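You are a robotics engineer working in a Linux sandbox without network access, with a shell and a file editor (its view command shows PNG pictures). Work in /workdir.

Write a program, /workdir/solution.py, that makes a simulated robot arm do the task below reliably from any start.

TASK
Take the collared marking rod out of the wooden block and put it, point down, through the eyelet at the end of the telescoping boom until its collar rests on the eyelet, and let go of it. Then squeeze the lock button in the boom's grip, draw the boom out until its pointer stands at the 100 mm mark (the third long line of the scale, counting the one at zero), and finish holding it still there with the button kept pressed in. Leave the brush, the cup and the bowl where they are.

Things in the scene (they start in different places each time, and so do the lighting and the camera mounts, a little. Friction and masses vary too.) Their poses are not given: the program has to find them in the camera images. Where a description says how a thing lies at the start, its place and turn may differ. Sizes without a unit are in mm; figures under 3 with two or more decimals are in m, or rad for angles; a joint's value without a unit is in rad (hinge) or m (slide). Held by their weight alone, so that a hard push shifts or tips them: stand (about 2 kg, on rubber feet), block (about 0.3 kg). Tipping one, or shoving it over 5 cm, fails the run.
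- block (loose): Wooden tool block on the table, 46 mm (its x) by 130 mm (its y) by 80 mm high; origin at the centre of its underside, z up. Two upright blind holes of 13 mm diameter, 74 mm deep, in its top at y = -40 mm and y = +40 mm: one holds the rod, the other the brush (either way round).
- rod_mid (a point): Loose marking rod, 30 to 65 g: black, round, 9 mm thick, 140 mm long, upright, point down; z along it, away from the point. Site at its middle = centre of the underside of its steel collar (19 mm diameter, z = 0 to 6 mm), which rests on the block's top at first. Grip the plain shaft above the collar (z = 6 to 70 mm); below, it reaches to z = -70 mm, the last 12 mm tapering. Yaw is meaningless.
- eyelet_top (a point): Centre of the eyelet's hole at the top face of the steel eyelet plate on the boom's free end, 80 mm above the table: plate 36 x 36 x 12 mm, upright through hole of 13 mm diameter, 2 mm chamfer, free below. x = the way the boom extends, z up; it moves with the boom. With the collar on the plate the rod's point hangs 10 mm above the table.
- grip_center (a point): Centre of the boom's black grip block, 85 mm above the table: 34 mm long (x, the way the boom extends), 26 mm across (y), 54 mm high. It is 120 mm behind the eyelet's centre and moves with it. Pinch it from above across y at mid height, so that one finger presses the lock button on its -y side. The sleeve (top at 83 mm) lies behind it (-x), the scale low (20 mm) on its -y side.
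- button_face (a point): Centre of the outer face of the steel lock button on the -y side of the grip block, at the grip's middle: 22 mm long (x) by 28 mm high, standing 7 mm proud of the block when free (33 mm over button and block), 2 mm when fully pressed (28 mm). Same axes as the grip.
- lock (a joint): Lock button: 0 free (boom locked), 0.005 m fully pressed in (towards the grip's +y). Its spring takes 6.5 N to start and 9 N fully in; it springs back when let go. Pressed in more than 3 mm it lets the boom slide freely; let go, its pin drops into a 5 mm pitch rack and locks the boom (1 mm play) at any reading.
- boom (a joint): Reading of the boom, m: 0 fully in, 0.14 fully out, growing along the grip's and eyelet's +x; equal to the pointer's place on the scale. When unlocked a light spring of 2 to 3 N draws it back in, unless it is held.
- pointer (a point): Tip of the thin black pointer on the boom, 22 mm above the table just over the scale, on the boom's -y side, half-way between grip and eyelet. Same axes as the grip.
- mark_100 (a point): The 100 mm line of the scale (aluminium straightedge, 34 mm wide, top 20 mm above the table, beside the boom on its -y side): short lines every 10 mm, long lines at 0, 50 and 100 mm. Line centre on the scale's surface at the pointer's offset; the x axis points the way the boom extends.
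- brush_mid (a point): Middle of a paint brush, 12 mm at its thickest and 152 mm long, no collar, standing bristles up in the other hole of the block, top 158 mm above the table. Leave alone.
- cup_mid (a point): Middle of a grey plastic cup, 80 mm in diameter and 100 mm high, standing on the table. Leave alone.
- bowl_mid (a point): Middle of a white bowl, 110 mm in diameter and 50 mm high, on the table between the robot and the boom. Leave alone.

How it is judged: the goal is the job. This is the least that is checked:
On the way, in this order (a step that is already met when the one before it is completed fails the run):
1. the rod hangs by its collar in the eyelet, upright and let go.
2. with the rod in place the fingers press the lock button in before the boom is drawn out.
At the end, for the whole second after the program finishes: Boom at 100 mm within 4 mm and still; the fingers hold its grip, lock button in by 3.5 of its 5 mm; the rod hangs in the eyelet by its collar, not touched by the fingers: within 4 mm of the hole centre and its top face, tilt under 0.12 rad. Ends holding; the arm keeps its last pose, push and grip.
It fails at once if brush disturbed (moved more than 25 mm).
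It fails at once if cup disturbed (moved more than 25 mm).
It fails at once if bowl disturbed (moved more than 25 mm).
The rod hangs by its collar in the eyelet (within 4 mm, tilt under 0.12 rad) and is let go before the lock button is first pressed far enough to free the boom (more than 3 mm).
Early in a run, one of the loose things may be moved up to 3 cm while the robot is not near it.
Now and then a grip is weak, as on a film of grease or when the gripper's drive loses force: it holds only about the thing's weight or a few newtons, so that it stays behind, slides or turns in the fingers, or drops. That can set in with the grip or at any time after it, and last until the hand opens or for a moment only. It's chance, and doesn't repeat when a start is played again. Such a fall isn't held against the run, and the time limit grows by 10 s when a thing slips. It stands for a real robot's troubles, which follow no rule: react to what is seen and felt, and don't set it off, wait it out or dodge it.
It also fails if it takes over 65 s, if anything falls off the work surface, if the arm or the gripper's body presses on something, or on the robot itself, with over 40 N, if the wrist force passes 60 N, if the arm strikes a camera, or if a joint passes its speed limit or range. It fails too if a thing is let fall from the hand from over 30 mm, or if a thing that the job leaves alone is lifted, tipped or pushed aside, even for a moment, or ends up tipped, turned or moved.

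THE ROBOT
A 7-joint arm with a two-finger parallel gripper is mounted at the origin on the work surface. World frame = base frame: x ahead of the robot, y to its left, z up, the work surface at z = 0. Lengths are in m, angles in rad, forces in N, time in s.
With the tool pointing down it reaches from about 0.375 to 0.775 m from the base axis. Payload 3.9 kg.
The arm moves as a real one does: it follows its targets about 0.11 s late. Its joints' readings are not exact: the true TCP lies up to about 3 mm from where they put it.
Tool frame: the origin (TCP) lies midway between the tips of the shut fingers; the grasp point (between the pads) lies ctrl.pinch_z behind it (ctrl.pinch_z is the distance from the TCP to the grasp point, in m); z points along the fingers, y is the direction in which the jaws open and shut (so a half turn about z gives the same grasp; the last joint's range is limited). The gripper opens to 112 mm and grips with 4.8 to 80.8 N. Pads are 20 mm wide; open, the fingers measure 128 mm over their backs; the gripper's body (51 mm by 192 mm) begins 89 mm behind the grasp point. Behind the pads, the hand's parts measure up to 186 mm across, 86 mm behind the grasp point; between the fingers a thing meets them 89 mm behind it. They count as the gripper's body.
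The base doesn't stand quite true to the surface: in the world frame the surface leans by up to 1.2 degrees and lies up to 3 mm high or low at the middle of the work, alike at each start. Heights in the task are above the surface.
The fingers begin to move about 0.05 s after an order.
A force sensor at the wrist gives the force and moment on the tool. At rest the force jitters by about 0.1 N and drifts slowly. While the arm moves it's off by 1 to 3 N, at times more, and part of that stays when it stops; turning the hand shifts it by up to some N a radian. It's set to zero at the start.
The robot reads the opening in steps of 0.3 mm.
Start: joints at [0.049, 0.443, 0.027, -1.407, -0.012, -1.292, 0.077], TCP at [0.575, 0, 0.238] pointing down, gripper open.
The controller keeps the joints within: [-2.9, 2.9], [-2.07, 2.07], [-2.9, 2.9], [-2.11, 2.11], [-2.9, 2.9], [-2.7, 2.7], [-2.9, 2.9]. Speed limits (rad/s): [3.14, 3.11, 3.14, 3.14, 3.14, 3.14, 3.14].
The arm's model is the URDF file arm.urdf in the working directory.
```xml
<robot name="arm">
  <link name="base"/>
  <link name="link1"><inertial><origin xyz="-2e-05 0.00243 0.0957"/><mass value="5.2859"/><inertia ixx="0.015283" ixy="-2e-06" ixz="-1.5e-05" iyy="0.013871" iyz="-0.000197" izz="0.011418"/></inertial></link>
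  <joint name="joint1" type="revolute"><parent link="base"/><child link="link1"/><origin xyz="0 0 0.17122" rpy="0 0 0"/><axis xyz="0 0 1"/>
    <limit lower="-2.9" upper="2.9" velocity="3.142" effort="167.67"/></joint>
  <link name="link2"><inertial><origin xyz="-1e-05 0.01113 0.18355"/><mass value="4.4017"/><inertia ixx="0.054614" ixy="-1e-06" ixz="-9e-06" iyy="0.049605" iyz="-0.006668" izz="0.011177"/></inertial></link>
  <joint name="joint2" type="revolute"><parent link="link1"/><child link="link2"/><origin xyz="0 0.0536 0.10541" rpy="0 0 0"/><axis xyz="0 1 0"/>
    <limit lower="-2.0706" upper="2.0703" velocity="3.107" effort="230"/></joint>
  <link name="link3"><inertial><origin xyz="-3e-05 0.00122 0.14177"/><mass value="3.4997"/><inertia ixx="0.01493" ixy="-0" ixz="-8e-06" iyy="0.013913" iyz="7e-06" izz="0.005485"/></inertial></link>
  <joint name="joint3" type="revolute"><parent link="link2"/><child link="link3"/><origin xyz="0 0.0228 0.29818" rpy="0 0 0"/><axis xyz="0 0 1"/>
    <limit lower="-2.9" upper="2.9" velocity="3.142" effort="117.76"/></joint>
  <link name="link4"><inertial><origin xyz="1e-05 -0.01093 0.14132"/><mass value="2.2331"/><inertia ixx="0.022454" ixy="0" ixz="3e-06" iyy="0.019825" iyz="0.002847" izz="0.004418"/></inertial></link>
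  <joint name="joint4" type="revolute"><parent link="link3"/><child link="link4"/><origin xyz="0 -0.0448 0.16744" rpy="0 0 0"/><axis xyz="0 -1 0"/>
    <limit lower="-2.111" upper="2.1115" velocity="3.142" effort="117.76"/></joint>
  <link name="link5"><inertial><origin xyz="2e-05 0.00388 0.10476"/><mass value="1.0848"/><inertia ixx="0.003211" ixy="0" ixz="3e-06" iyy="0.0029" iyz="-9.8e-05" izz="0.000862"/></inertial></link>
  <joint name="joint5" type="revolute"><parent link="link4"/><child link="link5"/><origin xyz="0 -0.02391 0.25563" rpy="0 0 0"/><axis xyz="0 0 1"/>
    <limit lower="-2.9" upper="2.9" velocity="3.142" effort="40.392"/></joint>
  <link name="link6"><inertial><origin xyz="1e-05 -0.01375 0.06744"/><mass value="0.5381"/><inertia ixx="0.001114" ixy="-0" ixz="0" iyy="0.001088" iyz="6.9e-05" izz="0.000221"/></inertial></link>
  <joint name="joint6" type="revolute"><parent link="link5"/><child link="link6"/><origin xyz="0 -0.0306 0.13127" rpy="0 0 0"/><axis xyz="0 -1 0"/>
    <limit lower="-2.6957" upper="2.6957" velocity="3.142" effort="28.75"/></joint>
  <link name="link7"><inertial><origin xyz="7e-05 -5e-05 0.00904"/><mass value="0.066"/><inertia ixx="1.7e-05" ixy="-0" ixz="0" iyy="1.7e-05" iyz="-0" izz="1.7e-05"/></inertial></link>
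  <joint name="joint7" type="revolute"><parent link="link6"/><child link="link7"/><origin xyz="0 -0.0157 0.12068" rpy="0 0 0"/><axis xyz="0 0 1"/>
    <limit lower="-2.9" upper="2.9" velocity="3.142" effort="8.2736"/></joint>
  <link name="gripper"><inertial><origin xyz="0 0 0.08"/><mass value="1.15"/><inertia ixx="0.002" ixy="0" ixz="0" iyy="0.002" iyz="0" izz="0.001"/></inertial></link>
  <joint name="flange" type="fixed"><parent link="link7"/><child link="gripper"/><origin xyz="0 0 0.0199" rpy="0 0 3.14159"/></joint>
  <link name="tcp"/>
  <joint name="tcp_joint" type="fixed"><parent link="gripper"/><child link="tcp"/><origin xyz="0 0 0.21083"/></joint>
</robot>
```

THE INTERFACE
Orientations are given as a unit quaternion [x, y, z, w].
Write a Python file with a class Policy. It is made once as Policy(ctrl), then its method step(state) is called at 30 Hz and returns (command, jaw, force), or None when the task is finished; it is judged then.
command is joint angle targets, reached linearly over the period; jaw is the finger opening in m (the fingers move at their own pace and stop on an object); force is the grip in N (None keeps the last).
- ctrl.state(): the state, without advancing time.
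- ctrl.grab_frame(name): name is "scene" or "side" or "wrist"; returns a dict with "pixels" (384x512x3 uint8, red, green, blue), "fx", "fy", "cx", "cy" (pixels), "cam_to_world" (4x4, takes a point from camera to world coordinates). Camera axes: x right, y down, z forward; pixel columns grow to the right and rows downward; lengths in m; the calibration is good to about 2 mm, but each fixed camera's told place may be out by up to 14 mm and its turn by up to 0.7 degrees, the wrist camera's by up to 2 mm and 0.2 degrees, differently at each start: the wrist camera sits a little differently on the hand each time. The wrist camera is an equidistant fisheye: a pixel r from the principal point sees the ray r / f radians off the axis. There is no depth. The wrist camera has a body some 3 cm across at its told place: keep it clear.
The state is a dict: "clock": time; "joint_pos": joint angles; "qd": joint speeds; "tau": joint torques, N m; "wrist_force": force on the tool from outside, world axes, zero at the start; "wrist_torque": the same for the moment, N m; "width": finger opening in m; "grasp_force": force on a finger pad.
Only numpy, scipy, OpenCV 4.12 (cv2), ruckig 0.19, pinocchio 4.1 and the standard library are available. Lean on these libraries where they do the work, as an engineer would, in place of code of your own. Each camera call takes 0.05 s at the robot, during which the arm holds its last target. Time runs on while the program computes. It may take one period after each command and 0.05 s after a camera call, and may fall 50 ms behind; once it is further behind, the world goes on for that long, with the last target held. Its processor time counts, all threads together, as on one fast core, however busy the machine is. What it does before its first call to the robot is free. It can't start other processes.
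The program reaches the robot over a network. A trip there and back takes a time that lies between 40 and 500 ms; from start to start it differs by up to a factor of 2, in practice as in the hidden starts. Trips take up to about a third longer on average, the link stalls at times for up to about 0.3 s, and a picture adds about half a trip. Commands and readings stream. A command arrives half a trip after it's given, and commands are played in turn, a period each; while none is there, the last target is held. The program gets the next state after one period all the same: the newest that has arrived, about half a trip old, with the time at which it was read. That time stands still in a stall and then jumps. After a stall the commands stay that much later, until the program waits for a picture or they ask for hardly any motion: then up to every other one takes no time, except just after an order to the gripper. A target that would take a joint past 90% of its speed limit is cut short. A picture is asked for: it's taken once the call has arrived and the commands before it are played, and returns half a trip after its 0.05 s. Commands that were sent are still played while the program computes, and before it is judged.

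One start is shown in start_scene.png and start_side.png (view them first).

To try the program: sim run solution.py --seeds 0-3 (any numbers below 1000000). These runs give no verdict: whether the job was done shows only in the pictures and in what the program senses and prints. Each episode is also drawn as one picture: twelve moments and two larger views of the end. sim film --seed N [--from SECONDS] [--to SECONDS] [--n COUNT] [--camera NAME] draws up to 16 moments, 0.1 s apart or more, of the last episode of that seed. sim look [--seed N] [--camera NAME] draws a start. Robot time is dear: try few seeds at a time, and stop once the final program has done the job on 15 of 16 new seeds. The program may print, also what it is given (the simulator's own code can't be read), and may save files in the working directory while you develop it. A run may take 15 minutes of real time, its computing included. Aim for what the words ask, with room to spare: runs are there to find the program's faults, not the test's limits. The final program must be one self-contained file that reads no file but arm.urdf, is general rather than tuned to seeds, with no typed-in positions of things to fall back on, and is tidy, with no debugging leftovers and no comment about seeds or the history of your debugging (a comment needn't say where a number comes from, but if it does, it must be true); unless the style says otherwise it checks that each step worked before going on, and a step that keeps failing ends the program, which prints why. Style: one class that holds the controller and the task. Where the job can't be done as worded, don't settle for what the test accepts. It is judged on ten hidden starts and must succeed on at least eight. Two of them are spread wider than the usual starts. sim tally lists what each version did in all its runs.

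```bash
cd /workdir; ls -la; sim --help; cat arm.urdf | head -5; nproc; python -V
```

View /workdir/start_scene.png

View /workdir/start_side.png

```text
total 528
drwxr-xr-x  3 agent agent   4096 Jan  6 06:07 .
drwxr-xr-x 23 root  root    4096 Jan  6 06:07 ..
-rw-r--r--  1 agent agent   3468 Jan  1  1970 arm.urdf
drwxr-xr-x  2 agent agent   4096 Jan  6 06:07 pics
-rw-r--r--  1 agent agent 253317 Jan  1  1970 start_scene.png
-rw-r--r--  1 agent agent 268156 Jan  1  1970 start_side.png
usage: sim [-h] {run,look,film,tally} ...

positional arguments:
  {run,look,film,tally}

options:
  -h, --help            show this help message and exit
<robot name="arm">
  <link name="base"/>
  <link name="link1"><inertial><origin xyz="-2e-05 0.00243 0.0957"/><mass value="5.2859"/><inertia ixx="0.015283" ixy="-2e-06" ixz="-1.5e-05" iyy="0.013871" iyz="-0.000197" izz="0.011418"/></inertial></link>
  <joint name="joint1" type="revolute"><parent link="base"/><child link="link1"/><origin xyz="0 0 0.17122" rpy="0 0 0"/><axis xyz="0 0 1"/>
    <limit lower="-2.9" upper="2.9" velocity="3.142" effort="167.67"/></joint>
4
Python 3.13.15
```

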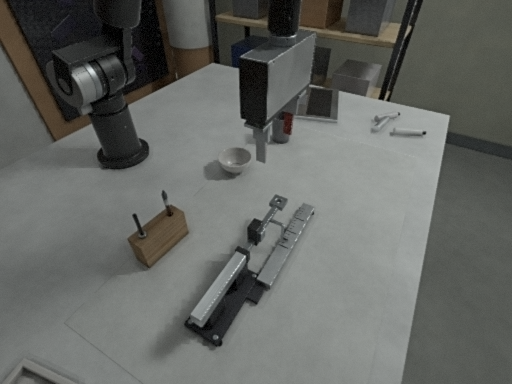

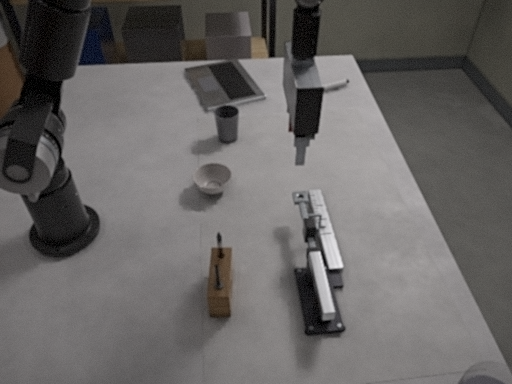

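```bash
cd /workdir; for c in run look film tally; do sim $c --help; done; ls pics; python -c "import matplotlib, PIL; print('ok')"; pip list 2>/dev/null; sim look --seed 0 --camera wrist
```

```text
usage: sim run [-h] [--seeds SEEDS] [--film] program

positional arguments:
  program

options:
  -h, --help     show this help message and exit
  --seeds SEEDS
  --film
usage: sim look [-h] [--seed SEED] [--camera CAMERA]

options:
  -h, --help       show this help message and exit
  --seed SEED
  --camera CAMERA
usage: sim film [-h] [--seed SEED] [--from START] [--to STOP] [--n N]
                [--camera CAMERA]

options:
  -h, --help       show this help message and exit
  --seed SEED
  --from START
  --to STOP
  --n N
  --camera CAMERA
usage: sim tally [-h] [program]

positional arguments:
  program

options:
  -h, --help  show this help message and exit
picture: /workdir/pics/look_1.png
Traceback (most recent call last):
  File "<string>", line 1, in <module>
    import matplotlib, PIL; print('ok')
    ^^^^^^^^^^^^^^^^^^^^^^
ModuleNotFoundError: No module named 'matplotlib'
```

```bash
cd /workdir; for s in 1 2 3 4 5 6; do sim look --seed $s; done; python -c "
import cv2,glob
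for f in sorted(glob.glob('pics/*')): print(f,cv2.imread(f).shape)"
```

View /workdir/pics/look_1.png

```text
picture: /workdir/pics/look_2.png
picture: /workdir/pics/look_3.png
picture: /workdir/pics/look_4.png
picture: /workdir/pics/look_5.png
picture: /workdir/pics/look_6.png
picture: /workdir/pics/look_7.png
pics/look_1.png (384, 512, 3)
pics/look_2.png (384, 512, 3)
pics/look_3.png (384, 512, 3)
pics/look_4.png (384, 512, 3)
pics/look_5.png (384, 512, 3)
pics/look_6.png (384, 512, 3)
pics/look_7.png (384, 512, 3)
```

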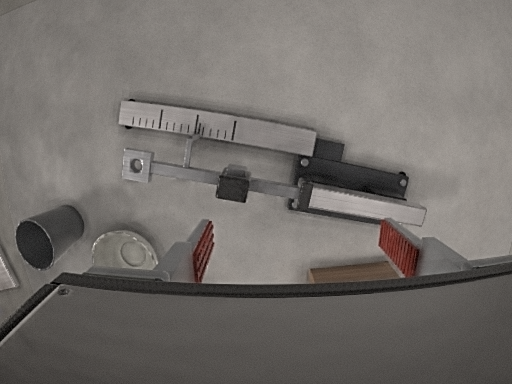

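```bash
cd /workdir; for s in 1 2 3 4 5 6; do sim look --seed $s --camera wrist; done; for s in 1 2 3 4 5 6; do sim look --seed $s --camera side; done; python -c "
import cv2,numpy as np
for n,a in (('a',2),('b',8),('c',14)):
  I=[cv2.imread(f'pics/look_{i}.png') for i in range(a,a+6)]
  cv2.imwrite(f'/tmp/{n}.png',np.vstack([np.hstack(I[:3]),np.hstack(I[3:])]))"
```

View /tmp/a.png

View /tmp/b.png

View /tmp/c.png

```text
picture: /workdir/pics/look_8.png
picture: /workdir/pics/look_9.png
picture: /workdir/pics/look_10.png
picture: /workdir/pics/look_11.png
picture: /workdir/pics/look_12.png
picture: /workdir/pics/look_13.png
picture: /workdir/pics/look_14.png
picture: /workdir/pics/look_15.png
picture: /workdir/pics/look_16.png
picture: /workdir/pics/look_17.png
picture: /workdir/pics/look_18.png
picture: /workdir/pics/look_19.png
```

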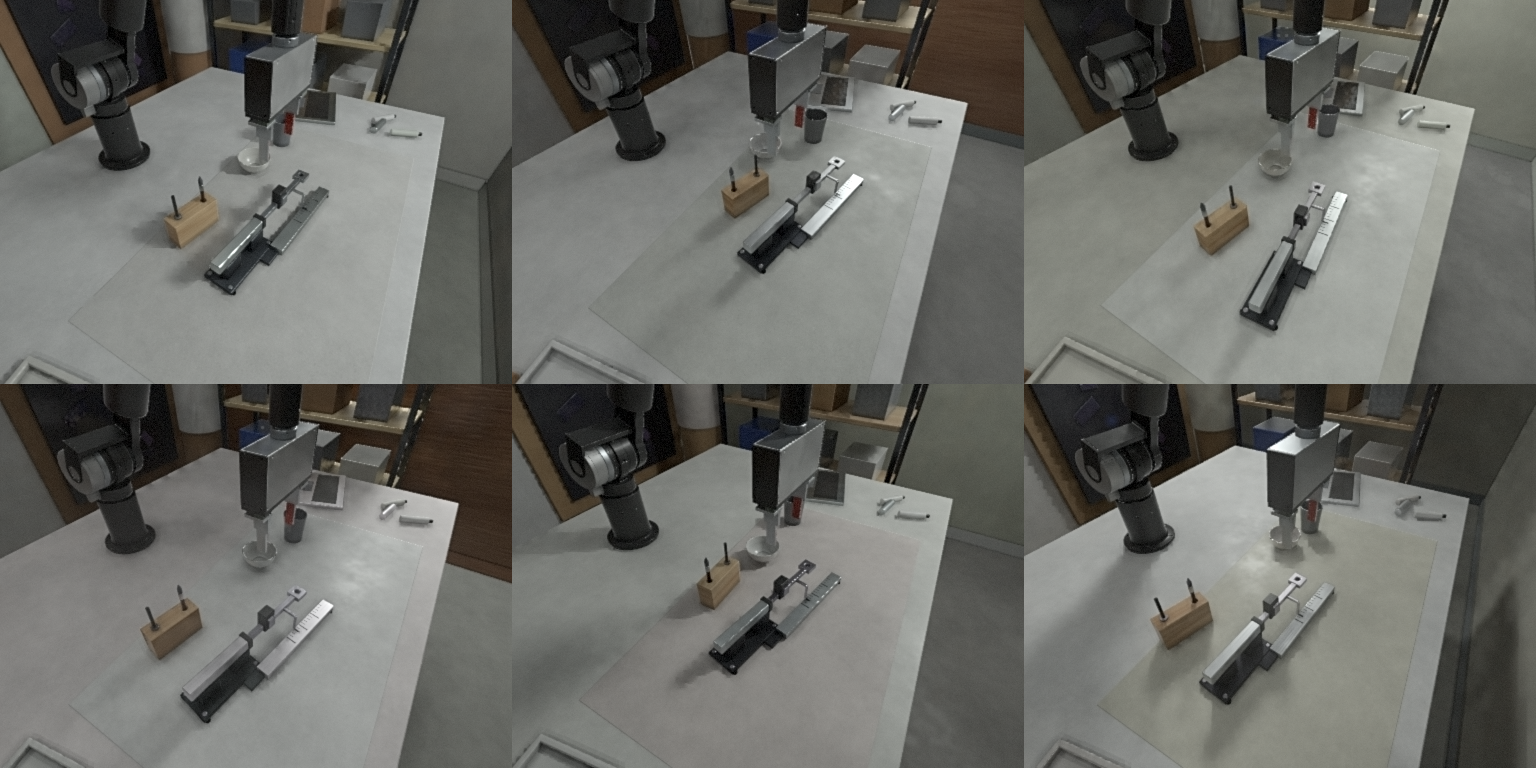

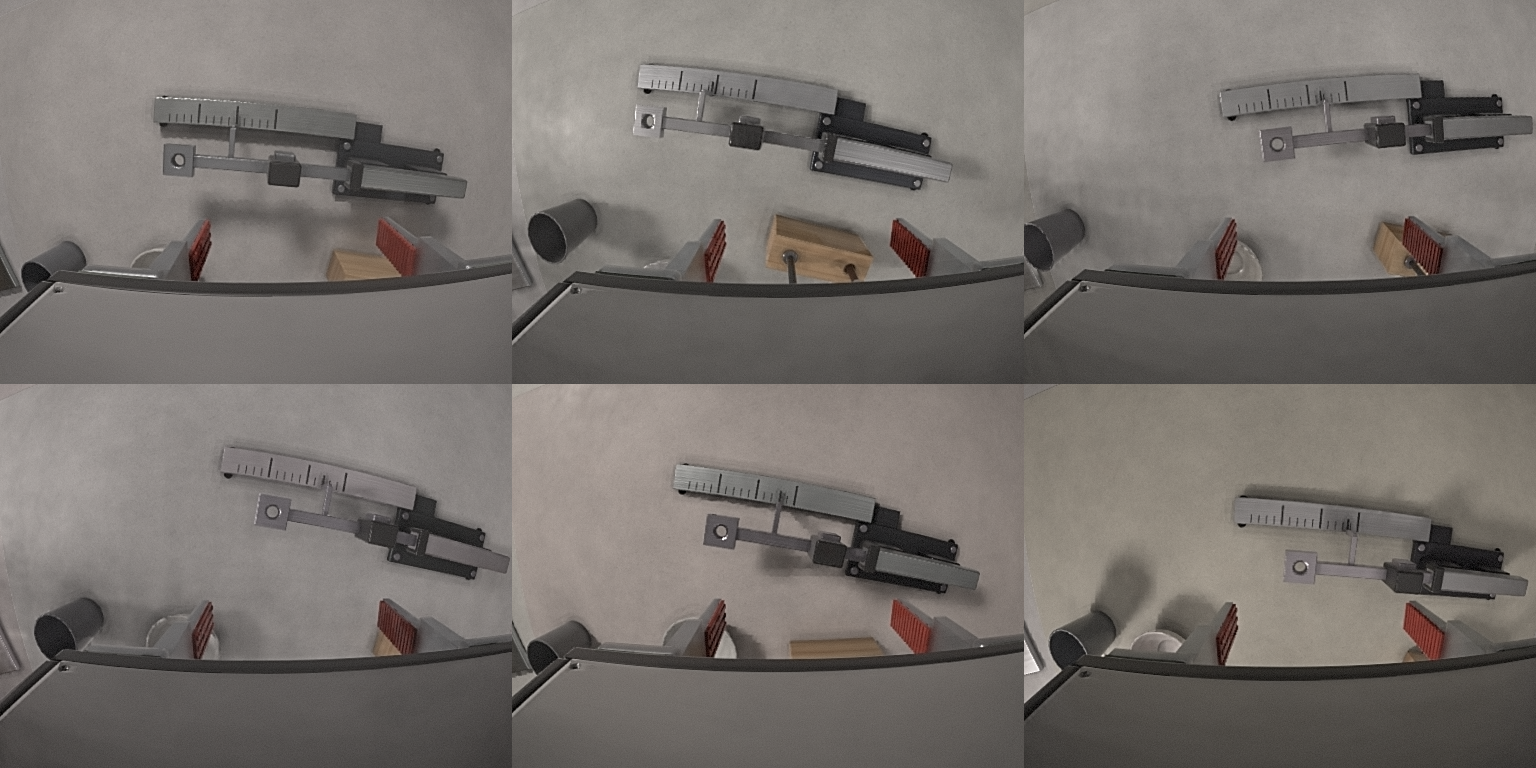

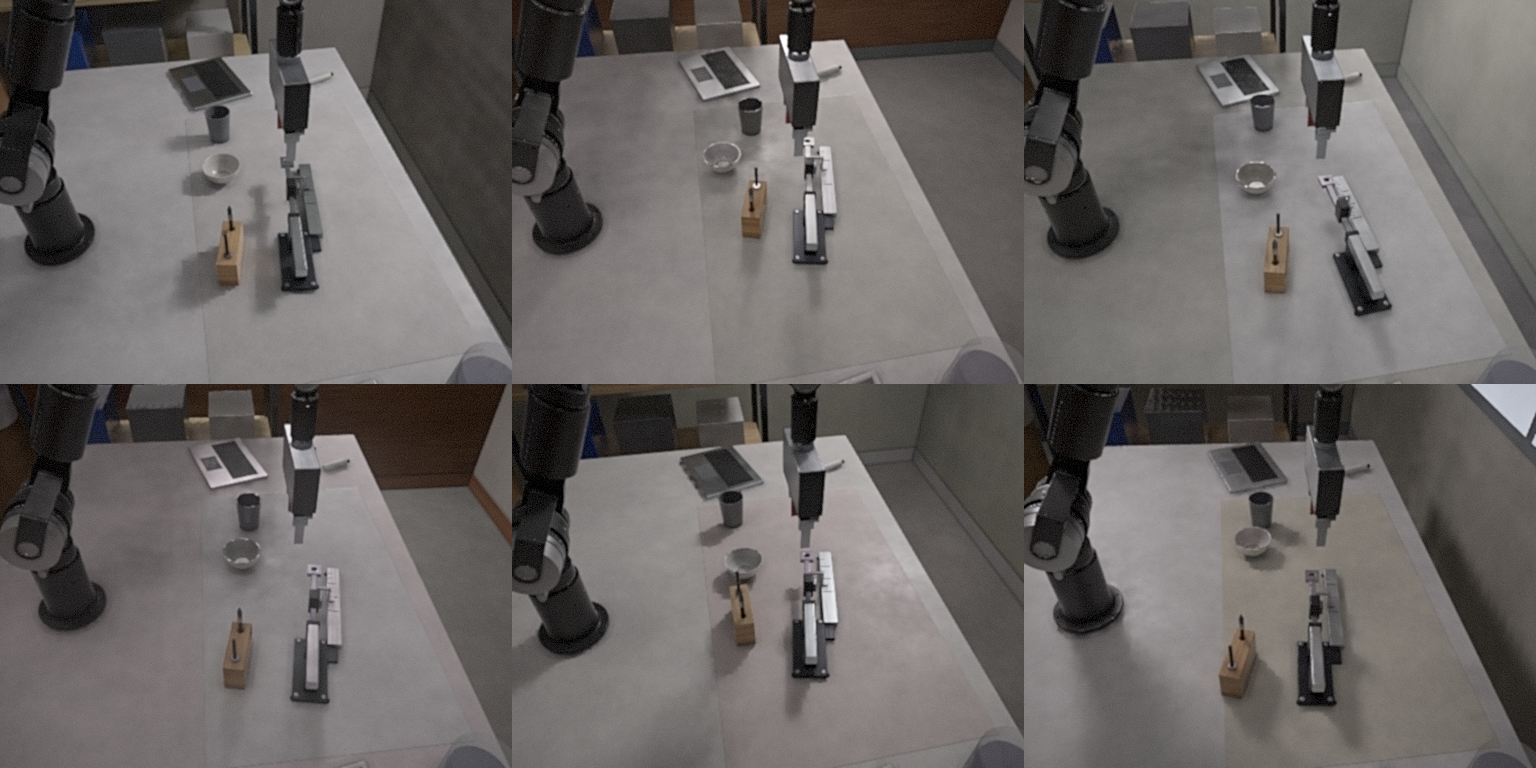

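```bash
mkdir -p /workdir/dev /workdir/data; cd /workdir; cat > dev/survey.py <<'EOF'
import numpy as np, pinocchio as pin, pickle, time, os
from scipy.spatial.transform import Rotation as Rot
np.set_printoptions(precision=4, suppress=True, linewidth=160)
class Policy:
    def __init__(s, ctrl):
        s.c=ctrl; s.m=pin.buildModelFromUrdf('arm.urdf'); s.d=s.m.createData(); s.f=s.m.getFrameId('tcp')
        print(ctrl.pinch_z)
        s.g=s.run(); s.frames=[]; s.log=[]; s.jaw=0.112
    def fk(s,q):
        pin.framesForwardKinematics(s.m,s.d,q); return s.d.oMf[s.f].homogeneous.copy()
    def ik(s,p,R,q):
        q=q.copy()
        for i in range(5):
            T=s.fk(q); e=np.r_[p-T[:3,3],pin.log3(R@T[:3,:3].T)]
            J=pin.computeFrameJacobian(s.m,s.d,q,s.f,pin.LOCAL_WORLD_ALIGNED)
            q+=J.T@np.linalg.solve(J@J.T+1e-6*np.eye(6),e)
        return q
    def move(s,p,yaw,T):
        p0,y0=s.p,s.yaw; n=int(T*30); p=np.array(p)
        for i in range(1,n+1):
            t=i/n; u=t**3*(10-15*t+6*t*t)
            s.q=s.ik(p0+(p-p0)*u,Rot.from_euler('z',y0+(yaw-y0)*u).as_matrix()@s.R0,s.q); yield
        s.p,s.yaw=p,yaw
        for i in range(8): yield
    def grab(s,n):
        t=s.c.state()['clock']; f=s.c.grab_frame(n); st=s.c.state(); f=dict(f); f['name']=n; f['q']=s.q.copy(); f['st']=st; f['T']=s.fk(s.q); s.frames.append(f)
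        print(n,t,st['clock'],[k for k in f],f['fx'],f['fy'],f['cx'],f['cy'], np.array(st['joint_pos'])-s.q)
        print(np.linalg.inv(f['T'])@f['cam_to_world'] if n=='wrist' else f['cam_to_world'])
    def run(s):
        s.q=np.array(s.st['joint_pos']); T=s.fk(s.q); print(T,s.st); s.p=T[:3,3]; s.yaw=0
        s.R0=np.round(T[:3,:3])
        for n in ('scene','side','wrist'): s.grab(n)
        for p,y,T in (([.52,-.05,.24],0,1),([.58,-.05,.22],1.57,1.5),([.6,-.0,.18],1.57,.8),([.43,-.16,.22],1.57,1.2),([.40,-.14,.21],0,1.5)):
            yield from s.move(p,y,T); s.grab('wrist')
        s.jaw=0.03
        for i in range(25): yield
        s.grab('wrist'); s.jaw=0.0
        for i in range(15): yield
        s.grab('wrist')
        pickle.dump((s.frames,s.log),open(f'data/survey_{int(time.time()*1000)%10**8}_{int(s.frames[0]["pixels"].sum())}.pkl','wb'))
    def step(s,st):
        s.st=st
        try: next(s.g)
        except StopIteration: return None
        s.log.append((dict(st),s.q.copy(),s.jaw))
        return s.q,s.jaw,20
EOF
time sim run dev/survey.py --seeds 0-0; ls data
```

```text
seed 0: ran (11.34 s)
  peaks (forces smoothed over 0.04 s; joint_speed as a share of its limit): {'wrist_N': 1.56, 'joint_speed': 0.61}
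  printed:
    0.0115
    [[ 1.      0.0001 -0.0014  0.5746]
     [ 0.0001 -1.      0.0001  0.0001]
     [-0.0014 -0.0001 -1.      0.2378]
     [ 0.      0.      0.      1.    ]] {'clock': 0.0, 'joint_pos': array([ 0.0489,  0.4435,  0.0275, -1.408 , -0.0121, -1.2916,  0.077 ]), 'qd': array([-0.0024, -0.0008, -0.0018, -0.0003,  0.0011,  0.0039,  0.0002]), 'tau': array([  0.0477, -33.4793,  -1.5459,  17.7226,  -0.7145,  -0.0333,   0.0328]), 'wrist_force': array([0., 0., 0.]), 'wrist_torque': array([-0.0024, -0.0016, -0.0036]), 'grasp_force': 0.0, 'width': 0.11221900000000001}
    scene 0.0 0.1083 ['pixels', 'fx', 'fy', 'cx', 'cy', 'cam_to_world', 'name', 'q', 'st', 'T'] 287.76962295104335 287.76962295104335 253.6262661344742 187.59999384675433 [ 0.  0. -0. -0. -0.  0. -0.]
    [[ 0.8598  0.3661 -0.356   0.7955]
     [ 0.5105 -0.5976  0.6183 -0.4873]
     [ 0.0136 -0.7133 -0.7007  0.6341]
     [ 0.      0.      0.      1.    ]]
    side 0.1083 0.2167 ['pixels', 'fx', 'fy', 'cx', 'cy', 'cam_to_world', 'name', 'q', 'st', 'T'] 448.5895206514974 448.5895206514974 263.61840983458393 192.36667974631686 [ 0.  0. -0.  0. -0.  0. -0.]
    [[ 0.9922 -0.0742  0.1004  0.4114]
     [-0.1239 -0.6823  0.7205 -0.8286]
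     [ 0.015  -0.7273 -0.6862  0.8579]
     [ 0.      0.      0.      1.    ]]
    wrist 0.2167 0.3583 ['pixels', 'fx', 'fy', 'cx', 'cy', 'cam_to_world', 'name', 'q', 'st', 'T'] 310.33756366086254 310.33756366086254 261.8894866822017 192.65498263562145 [ 0.  0. -0.  0.  0.  0. -0.]
    [[ 0.0006 -0.9721 -0.2347  0.0713]
     [ 1.      0.0004  0.0008 -0.0232]
     [-0.0007 -0.2347  0.9721 -0.1904]
     [ 0.      0.      0.      1.    ]]
    wrist 1.6333 1.775 ['pixels', 'fx', 'fy', 'cx', 'cy', 'cam_to_world', 'name', 'q', 'st', 'T'] 310.33756366086254 310.33756366086254 261.8894866822017 192.65498263562145 [-0.0002 -0.0003  0.0001  0.0001  0.      0.0001 -0.0001]
    [[ 0.0006 -0.9722 -0.2343  0.0713]
     [ 1.      0.0004  0.0008 -0.0231]
     [-0.0007 -0.2343  0.9722 -0.1906]
     [ 0.      0.      0.      1.    ]]
    wrist 3.5417 3.675 ['pixels', 'fx', 'fy', 'cx', 'cy', 'cam_to_world', 'name', 'q', 'st', 'T'] 310.33756366086254 310.33756366086254 261.8894866822017 192.65498263562145 [ 0.0002 -0.0012 -0.0011 -0.0011  0.0011  0.0011 -0.0001]
    [[-0.0009 -0.9722 -0.2343  0.0711]
     [ 1.     -0.0015  0.0022 -0.0237]
     [-0.0024 -0.2343  0.9722 -0.1909]
     [ 0.      0.      0.      1.    ]]
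    wrist 4.7417 4.8667 ['pixels', 'fx', 'fy', 'cx', 'cy', 'cam_to_world', 'name', 'q', 'st', 'T'] 310.33756366086254 310.33756366086254 261.8894866822017 192.65498263562145 [ 0.0006  0.0007  0.0002  0.0005 -0.0001 -0.0001  0.    ]
    [[ 0.0013 -0.9721 -0.2346  0.0717]
     [ 1.      0.0011  0.0007 -0.023 ]
     [-0.0004 -0.2346  0.9721 -0.1902]
     [ 0.      0.      0.      1.    ]]
    wrist 6.3333 6.475 ['pixels', 'fx', 'fy', 'cx', 'cy', 'cam_to_world', 'name', 'q', 'st', 'T'] 310.33756366086254 310.33756366086254 261.8894866822017 192.65498263562145 [ 0.0009  0.0014  0.0008 -0.0001 -0.0005  0.001   0.0001]
    [[ 0.0031 -0.972  -0.2348  0.072 ]
     [ 1.      0.0029  0.0014 -0.0225]
     [-0.0007 -0.2348  0.9721 -0.1897]
     [ 0.      0.      0.      1.    ]]
    wrist 8.2333 8.3667 ['pixels', 'fx', 'fy', 'cx', 'cy', 'cam_to_world', 'name', 'q', 'st', 'T'] 310.33756366086254 310.33756366086254 261.8894866822017 192.65498263562145 [-0.0013 -0.0002  0.0001  0.     -0.     -0.0011 -0.0003]
    [[-0.0011 -0.9718 -0.2359  0.0708]
     [ 1.     -0.0012  0.0001 -0.0222]
     [-0.0004 -0.2359  0.9718 -0.1905]
     [ 0.      0.      0.      1.    ]]
    wrist 9.2 9.3333 ['pixels', 'fx', 'fy', 'cx', 'cy', 'cam_to_world', 'name', 'q', 'st', 'T'] 310.33756366086254 310.33756366086254 261.8894866822017 192.65498263562145 [ 0.0001 -0.0002  0.0001 -0.     -0.     -0.     -0.0001]
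    [[ 0.0008 -0.9721 -0.2345  0.0713]
     [ 1.      0.0006  0.0009 -0.0232]
     [-0.0008 -0.2345  0.9721 -0.1905]
     [ 0.      0.      0.      1.    ]]
    wrist 9.8417 10.0167 ['pixels', 'fx', 'fy', 'cx', 'cy', 'cam_to_world', 'name', 'q', 'st', 'T'] 310.33756366086254 310.33756366086254 261.8894866822017 192.65498263562145 [ 0.0001 -0.0002  0.0001 -0.     -0.     -0.     -0.0001]
    [[ 0.0008 -0.9721 -0.2345  0.0713]
     [ 1.      0.0006  0.0009 -0.0232]
     [-0.0008 -0.2345  0.9721 -0.1905]
     [ 0.      0.      0.      1.    ]]
seed 0 drawn, picture: /workdir/pics/film_1_0.png
1 run
survey_15802379_59726320.pkl

real	0m29.211s
user	0m0.054s
sys	0m0.032s
```

```bash
cd /workdir; python -c "
import pickle,glob,cv2,numpy as np
np.set_printoptions(precision=4, suppress=True, linewidth=160)
F,L=pickle.load(open(glob.glob('data/survey*')[0],'rb'))
I=[f['pixels'][...,::-1] for f in F[2:]]
cv2.imwrite('/tmp/a.png',np.vstack([np.hstack(I[:3]),np.hstack(I[3:6]),np.hstack(I[6:8]+[F[0]['pixels'][...,::-1]])]))
for s,q,j in L[::4]: print(round(s['clock'],3),s['wrist_force'].round(2),round(s['width'],4),round(s['grasp_force'],1),j,(s['joint_pos']-q))
"
```

View /tmp/a.png

```text
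0.0 [0. 0. 0.] 0.1122 0.0 0.112 [-0.0003  0.001   0.0004  0.0016 -0.     -0.002  -0.    ]
0.492 [-0.06  0.14 -0.11] 0.1119 0.0 0.112 [ 0.0015  0.0048  0.002   0.0073 -0.0008 -0.0039  0.0034]
0.625 [-0.73  0.16 -0.09] 0.1119 0.0 0.112 [ 0.0083  0.0183  0.0079  0.0276 -0.0037 -0.0107  0.0159]
0.717 [-0.04  0.54 -0.11] 0.1119 0.0 0.112 [ 0.0195  0.0372  0.0175  0.0537 -0.0081 -0.0172  0.032 ]
0.892 [-0.22 -0.58 -0.89] 0.1119 0.0 0.112 [ 0.0226  0.0387  0.0182  0.0551 -0.0086 -0.0177  0.0376]
1.025 [ 1.95  1.09 -0.17] 0.1119 0.0 0.112 [ 0.0213  0.035   0.0171  0.0502 -0.0071 -0.0154  0.0375]
1.167 [ 0.24 -0.29 -0.75] 0.1119 0.0 0.112 [ 0.0135  0.021   0.0108  0.031  -0.0044 -0.0094  0.0253]
1.292 [-1.17 -0.71  0.02] 0.1119 0.0 0.112 [ 0.0055  0.0081  0.0044  0.013  -0.002  -0.0041  0.0115]
1.425 [-0.22  0.02 -0.77] 0.1119 0.0 0.112 [ 0.0004  0.0005  0.0005  0.0019 -0.0005 -0.0008  0.0021]
1.558 [-0.16  0.14 -0.26] 0.1119 0.0 0.112 [-0.0002 -0.0003  0.0001  0.0001  0.      0.0001  0.0001]
1.85 [ 0.25  0.6  -0.22] 0.1119 0.0 0.112 [ 0.0004 -0.0005 -0.0007 -0.0001  0.0003  0.0001  0.0039]
1.975 [ 0.07 -0.06 -0.11] 0.1119 0.0 0.112 [ 0.0062 -0.0025 -0.0087 -0.0022  0.0031  0.      0.0416]
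2.117 [-0.63 -0.36  0.52] 0.1119 0.0 0.112 [ 0.0184 -0.0079 -0.0289 -0.0075  0.0105 -0.0001  0.1159]
2.242 [-0.02 -0.27  0.16] 0.1119 0.0 0.112 [ 0.0323 -0.0169 -0.0506 -0.0163  0.0224  0.      0.2094]
2.375 [-1.55 -0.46  0.11] 0.1119 0.0 0.112 [ 0.044  -0.0249 -0.0674 -0.0225  0.0296  0.0007  0.2871]
2.508 [-1.86 -1.03 -1.27] 0.1119 0.0 0.112 [ 0.0506 -0.0285 -0.0782 -0.0254  0.0355  0.0021  0.3335]
2.642 [-0.61 -0.14 -0.44] 0.1119 0.0 0.112 [ 0.051  -0.0296 -0.0805 -0.0261  0.0383  0.0044  0.3394]
2.775 [ 0.86  0.77 -2.36] 0.1119 0.0 0.112 [ 0.0451 -0.0281 -0.0737 -0.0244  0.037   0.0071  0.3039]
2.908 [ 0.13 -1.03 -0.45] 0.1119 0.0 0.112 [ 0.0344 -0.024  -0.0586 -0.0205  0.0314  0.0095  0.2343]
3.05 [-0.85 -1.39  1.18] 0.1119 0.0 0.112 [ 0.0198 -0.0174 -0.0367 -0.0148  0.0215  0.009   0.1372]
3.183 [-0.75 -0.81 -0.59] 0.1119 0.0 0.112 [ 0.008  -0.0117 -0.0184 -0.0101  0.0127  0.0076  0.0574]
3.308 [-0.33 -0.86 -0.29] 0.1119 0.0 0.112 [ 0.0016 -0.0085 -0.0082 -0.0072  0.0073  0.0063  0.0129]
3.442 [-0.88 -0.36  0.2 ] 0.1119 0.0 0.112 [ 0.0002 -0.0053 -0.0037 -0.0038  0.0033  0.0034  0.0012]
3.708 [-0.97 -0.54 -0.31] 0.1119 0.0 0.112 [-0.0002 -0.0012 -0.001  -0.0008  0.0011  0.0006 -0.0006]
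3.85 [-0.84 -0.38  0.03] 0.1119 0.0 0.112 [-0.0083 -0.0063 -0.0018  0.0015  0.003  -0.007  -0.0109]
3.983 [-1.44 -1.13  0.73] 0.1119 0.0 0.112 [-0.0279 -0.0182 -0.0042  0.0051  0.0076 -0.0244 -0.0314]
4.108 [-0.19 -1.45  0.91] 0.1119 0.0 0.112 [-0.0407 -0.0278 -0.006   0.0076  0.0112 -0.0324 -0.0437]
4.242 [-0.26 -1.22  0.95] 0.1119 0.0 0.112 [-0.0341 -0.0257 -0.0041  0.0055  0.0108 -0.0264 -0.0387]
4.383 [-2.15  1.02 -0.61] 0.1119 0.0 0.112 [-0.0151 -0.0117 -0.0014  0.0015  0.0057 -0.0125 -0.019 ]
4.508 [-0.23  0.06 -0.78] 0.1119 0.0 0.112 [-0.0022 -0.0012  0.0001  0.0007  0.0015 -0.003  -0.0046]
4.642 [-0.4  -0.54  0.19] 0.1119 0.0 0.112 [ 0.0006  0.0007  0.0002  0.0005  0.     -0.0005 -0.0004]
4.9 [-0.73 -0.37 -0.08] 0.1119 0.0 0.112 [ 0.001   0.0013  0.0003  0.0013 -0.0004 -0.0003  0.0005]
5.042 [-0.94 -0.92 -0.02] 0.1119 0.0 0.112 [ 0.0092  0.0136  0.004   0.0165 -0.0054 -0.0048  0.0117]
5.167 [-0.68 -1.02 -1.41] 0.1119 0.0 0.112 [ 0.0332  0.0479  0.0149  0.0532 -0.0198 -0.0143  0.0415]
5.308 [ 0.74 -0.69 -1.68] 0.1119 0.0 0.112 [ 0.0575  0.0772  0.0292  0.0842 -0.0319 -0.0196  0.0745]
5.442 [-0.66  0.37  0.53] 0.1119 0.0 0.112 [ 0.0753  0.0911  0.0383  0.0958 -0.0383 -0.0168  0.106 ]
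5.567 [-1.57 -1.54  1.43] 0.1119 0.0 0.112 [ 0.0851  0.0907  0.0461  0.088  -0.0383 -0.0084  0.1271]
5.7 [-0.86 -1.34  1.55] 0.1119 0.0 0.112 [ 0.0762  0.0702  0.0447  0.0615 -0.0303  0.0003  0.1188]
5.833 [-0.5  -2.46 -0.3 ] 0.1119 0.0 0.112 [ 0.0531  0.0428  0.0336  0.0335 -0.0198  0.0043  0.085 ]
5.967 [ 0.28 -1.21  2.1 ] 0.1119 0.0 0.112 [ 0.0249  0.018   0.0171  0.0122 -0.0107  0.0057  0.0401]
6.092 [-0.69 -0.44 -0.09] 0.1119 0.0 0.112 [ 0.0067  0.0045  0.0057  0.0018 -0.0046  0.0057  0.0103]
6.242 [-0.96 -0.25 -0.11] 0.1119 0.0 0.112 [ 0.0016  0.0014  0.002  -0.0002 -0.0015  0.0028  0.0011]
6.5 [-0.73 -0.21 -0.11] 0.1119 0.0 0.112 [ 0.0007  0.0014  0.0009 -0.0001 -0.0004  0.0008 -0.0012]
6.625 [-0.95 -0.32  0.1 ] 0.1119 0.0 0.112 [-0.003   0.001   0.004   0.0012 -0.0011 -0.0004 -0.0296]
6.767 [-0.4  -0.52 -0.11] 0.1119 0.0 0.112 [-0.0132  0.002   0.0128  0.0051 -0.003  -0.003  -0.1017]
6.9 [-1.28 -0.69  1.66] 0.1119 0.0 0.112 [-0.0295  0.0041  0.0245  0.0092 -0.0058 -0.0075 -0.1981]
7.033 [ 0.42 -1.68  0.55] 0.1119 0.0 0.112 [-0.0413  0.0059  0.035   0.0133 -0.008  -0.0136 -0.2872]
7.175 [-1.3   0.61  0.82] 0.1119 0.0 0.112 [-0.0469  0.0067  0.0399  0.0154 -0.0088 -0.0156 -0.3342]
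7.3 [-0.66 -0.13 -0.57] 0.1119 0.0 0.112 [-0.0505  0.0072  0.0428  0.0169 -0.0091 -0.0164 -0.3676]
7.433 [-0.95  1.41  0.1 ] 0.1119 0.0 0.112 [-0.0471  0.0065  0.0389  0.0157 -0.008  -0.0155 -0.3423]
7.567 [ 0.18  0.69 -1.14] 0.1119 0.0 0.112 [-0.0392  0.0051  0.0306  0.0126 -0.0061 -0.0137 -0.2768]
7.7 [-0.47  0.77 -0.99] 0.1119 0.0 0.112 [-0.0283  0.0032  0.0199  0.0084 -0.0039 -0.0112 -0.1849]
7.833 [0.01 0.66 0.12] 0.1119 0.0 0.112 [-0.0172  0.0013  0.0092  0.004  -0.0018 -0.0086 -0.09  ]
7.975 [-0.69 -0.12 -0.21] 0.1119 0.0 0.112 [-0.0093 -0.      0.0018  0.0008 -0.0005 -0.0068 -0.0218]
8.1 [0.25 0.36 0.36] 0.1119 0.0 0.112 [-0.006  -0.0002  0.0001  0.0001 -0.0001 -0.004  -0.0036]
8.233 [0.04 0.16 0.42] 0.1119 0.0 0.03 [-0.0032 -0.0002  0.0001  0.0001 -0.     -0.0021 -0.0007]
8.5 [0.08 0.12 0.07] 0.111 0.0 0.03 [-0.0004 -0.0002  0.0001  0.     -0.     -0.0006 -0.0001]
8.642 [-0.29 -0.21  0.01] 0.0964 0.0 0.03 [-0.     -0.0002  0.0001  0.     -0.     -0.0003 -0.0001]
8.767 [-0.04 -0.01 -0.05] 0.0809 0.0 0.03 [ 0.     -0.0002  0.0001  0.     -0.     -0.0002 -0.0001]
8.9 [-0.29 -0.02 -0.05] 0.0642 0.0 0.03 [ 0.0001 -0.0002  0.0001 -0.     -0.     -0.0001 -0.0001]
9.042 [-0.11  0.06  0.15] 0.0466 0.0 0.03 [ 0.0001 -0.0002  0.0001  0.     -0.     -0.0001 -0.0001]
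9.175 [-0.19 -0.09  0.25] 0.0322 0.0 0.03 [ 0.0001 -0.0002  0.0001  0.     -0.     -0.     -0.0001]
9.433 [ 0.02 -0.22  0.08] 0.0299 0.0 0.0 [ 0.0001 -0.0002  0.0001 -0.     -0.     -0.     -0.0001]
9.575 [-0.1  -0.04  0.02] 0.0176 0.0 0.0 [ 0.0001 -0.0002  0.0001  0.     -0.     -0.     -0.0001]
9.7 [-0.18 -0.11  0.22] 0.0032 0.0 0.0 [ 0.0001 -0.0002  0.0001 -0.     -0.     -0.     -0.0001]
```

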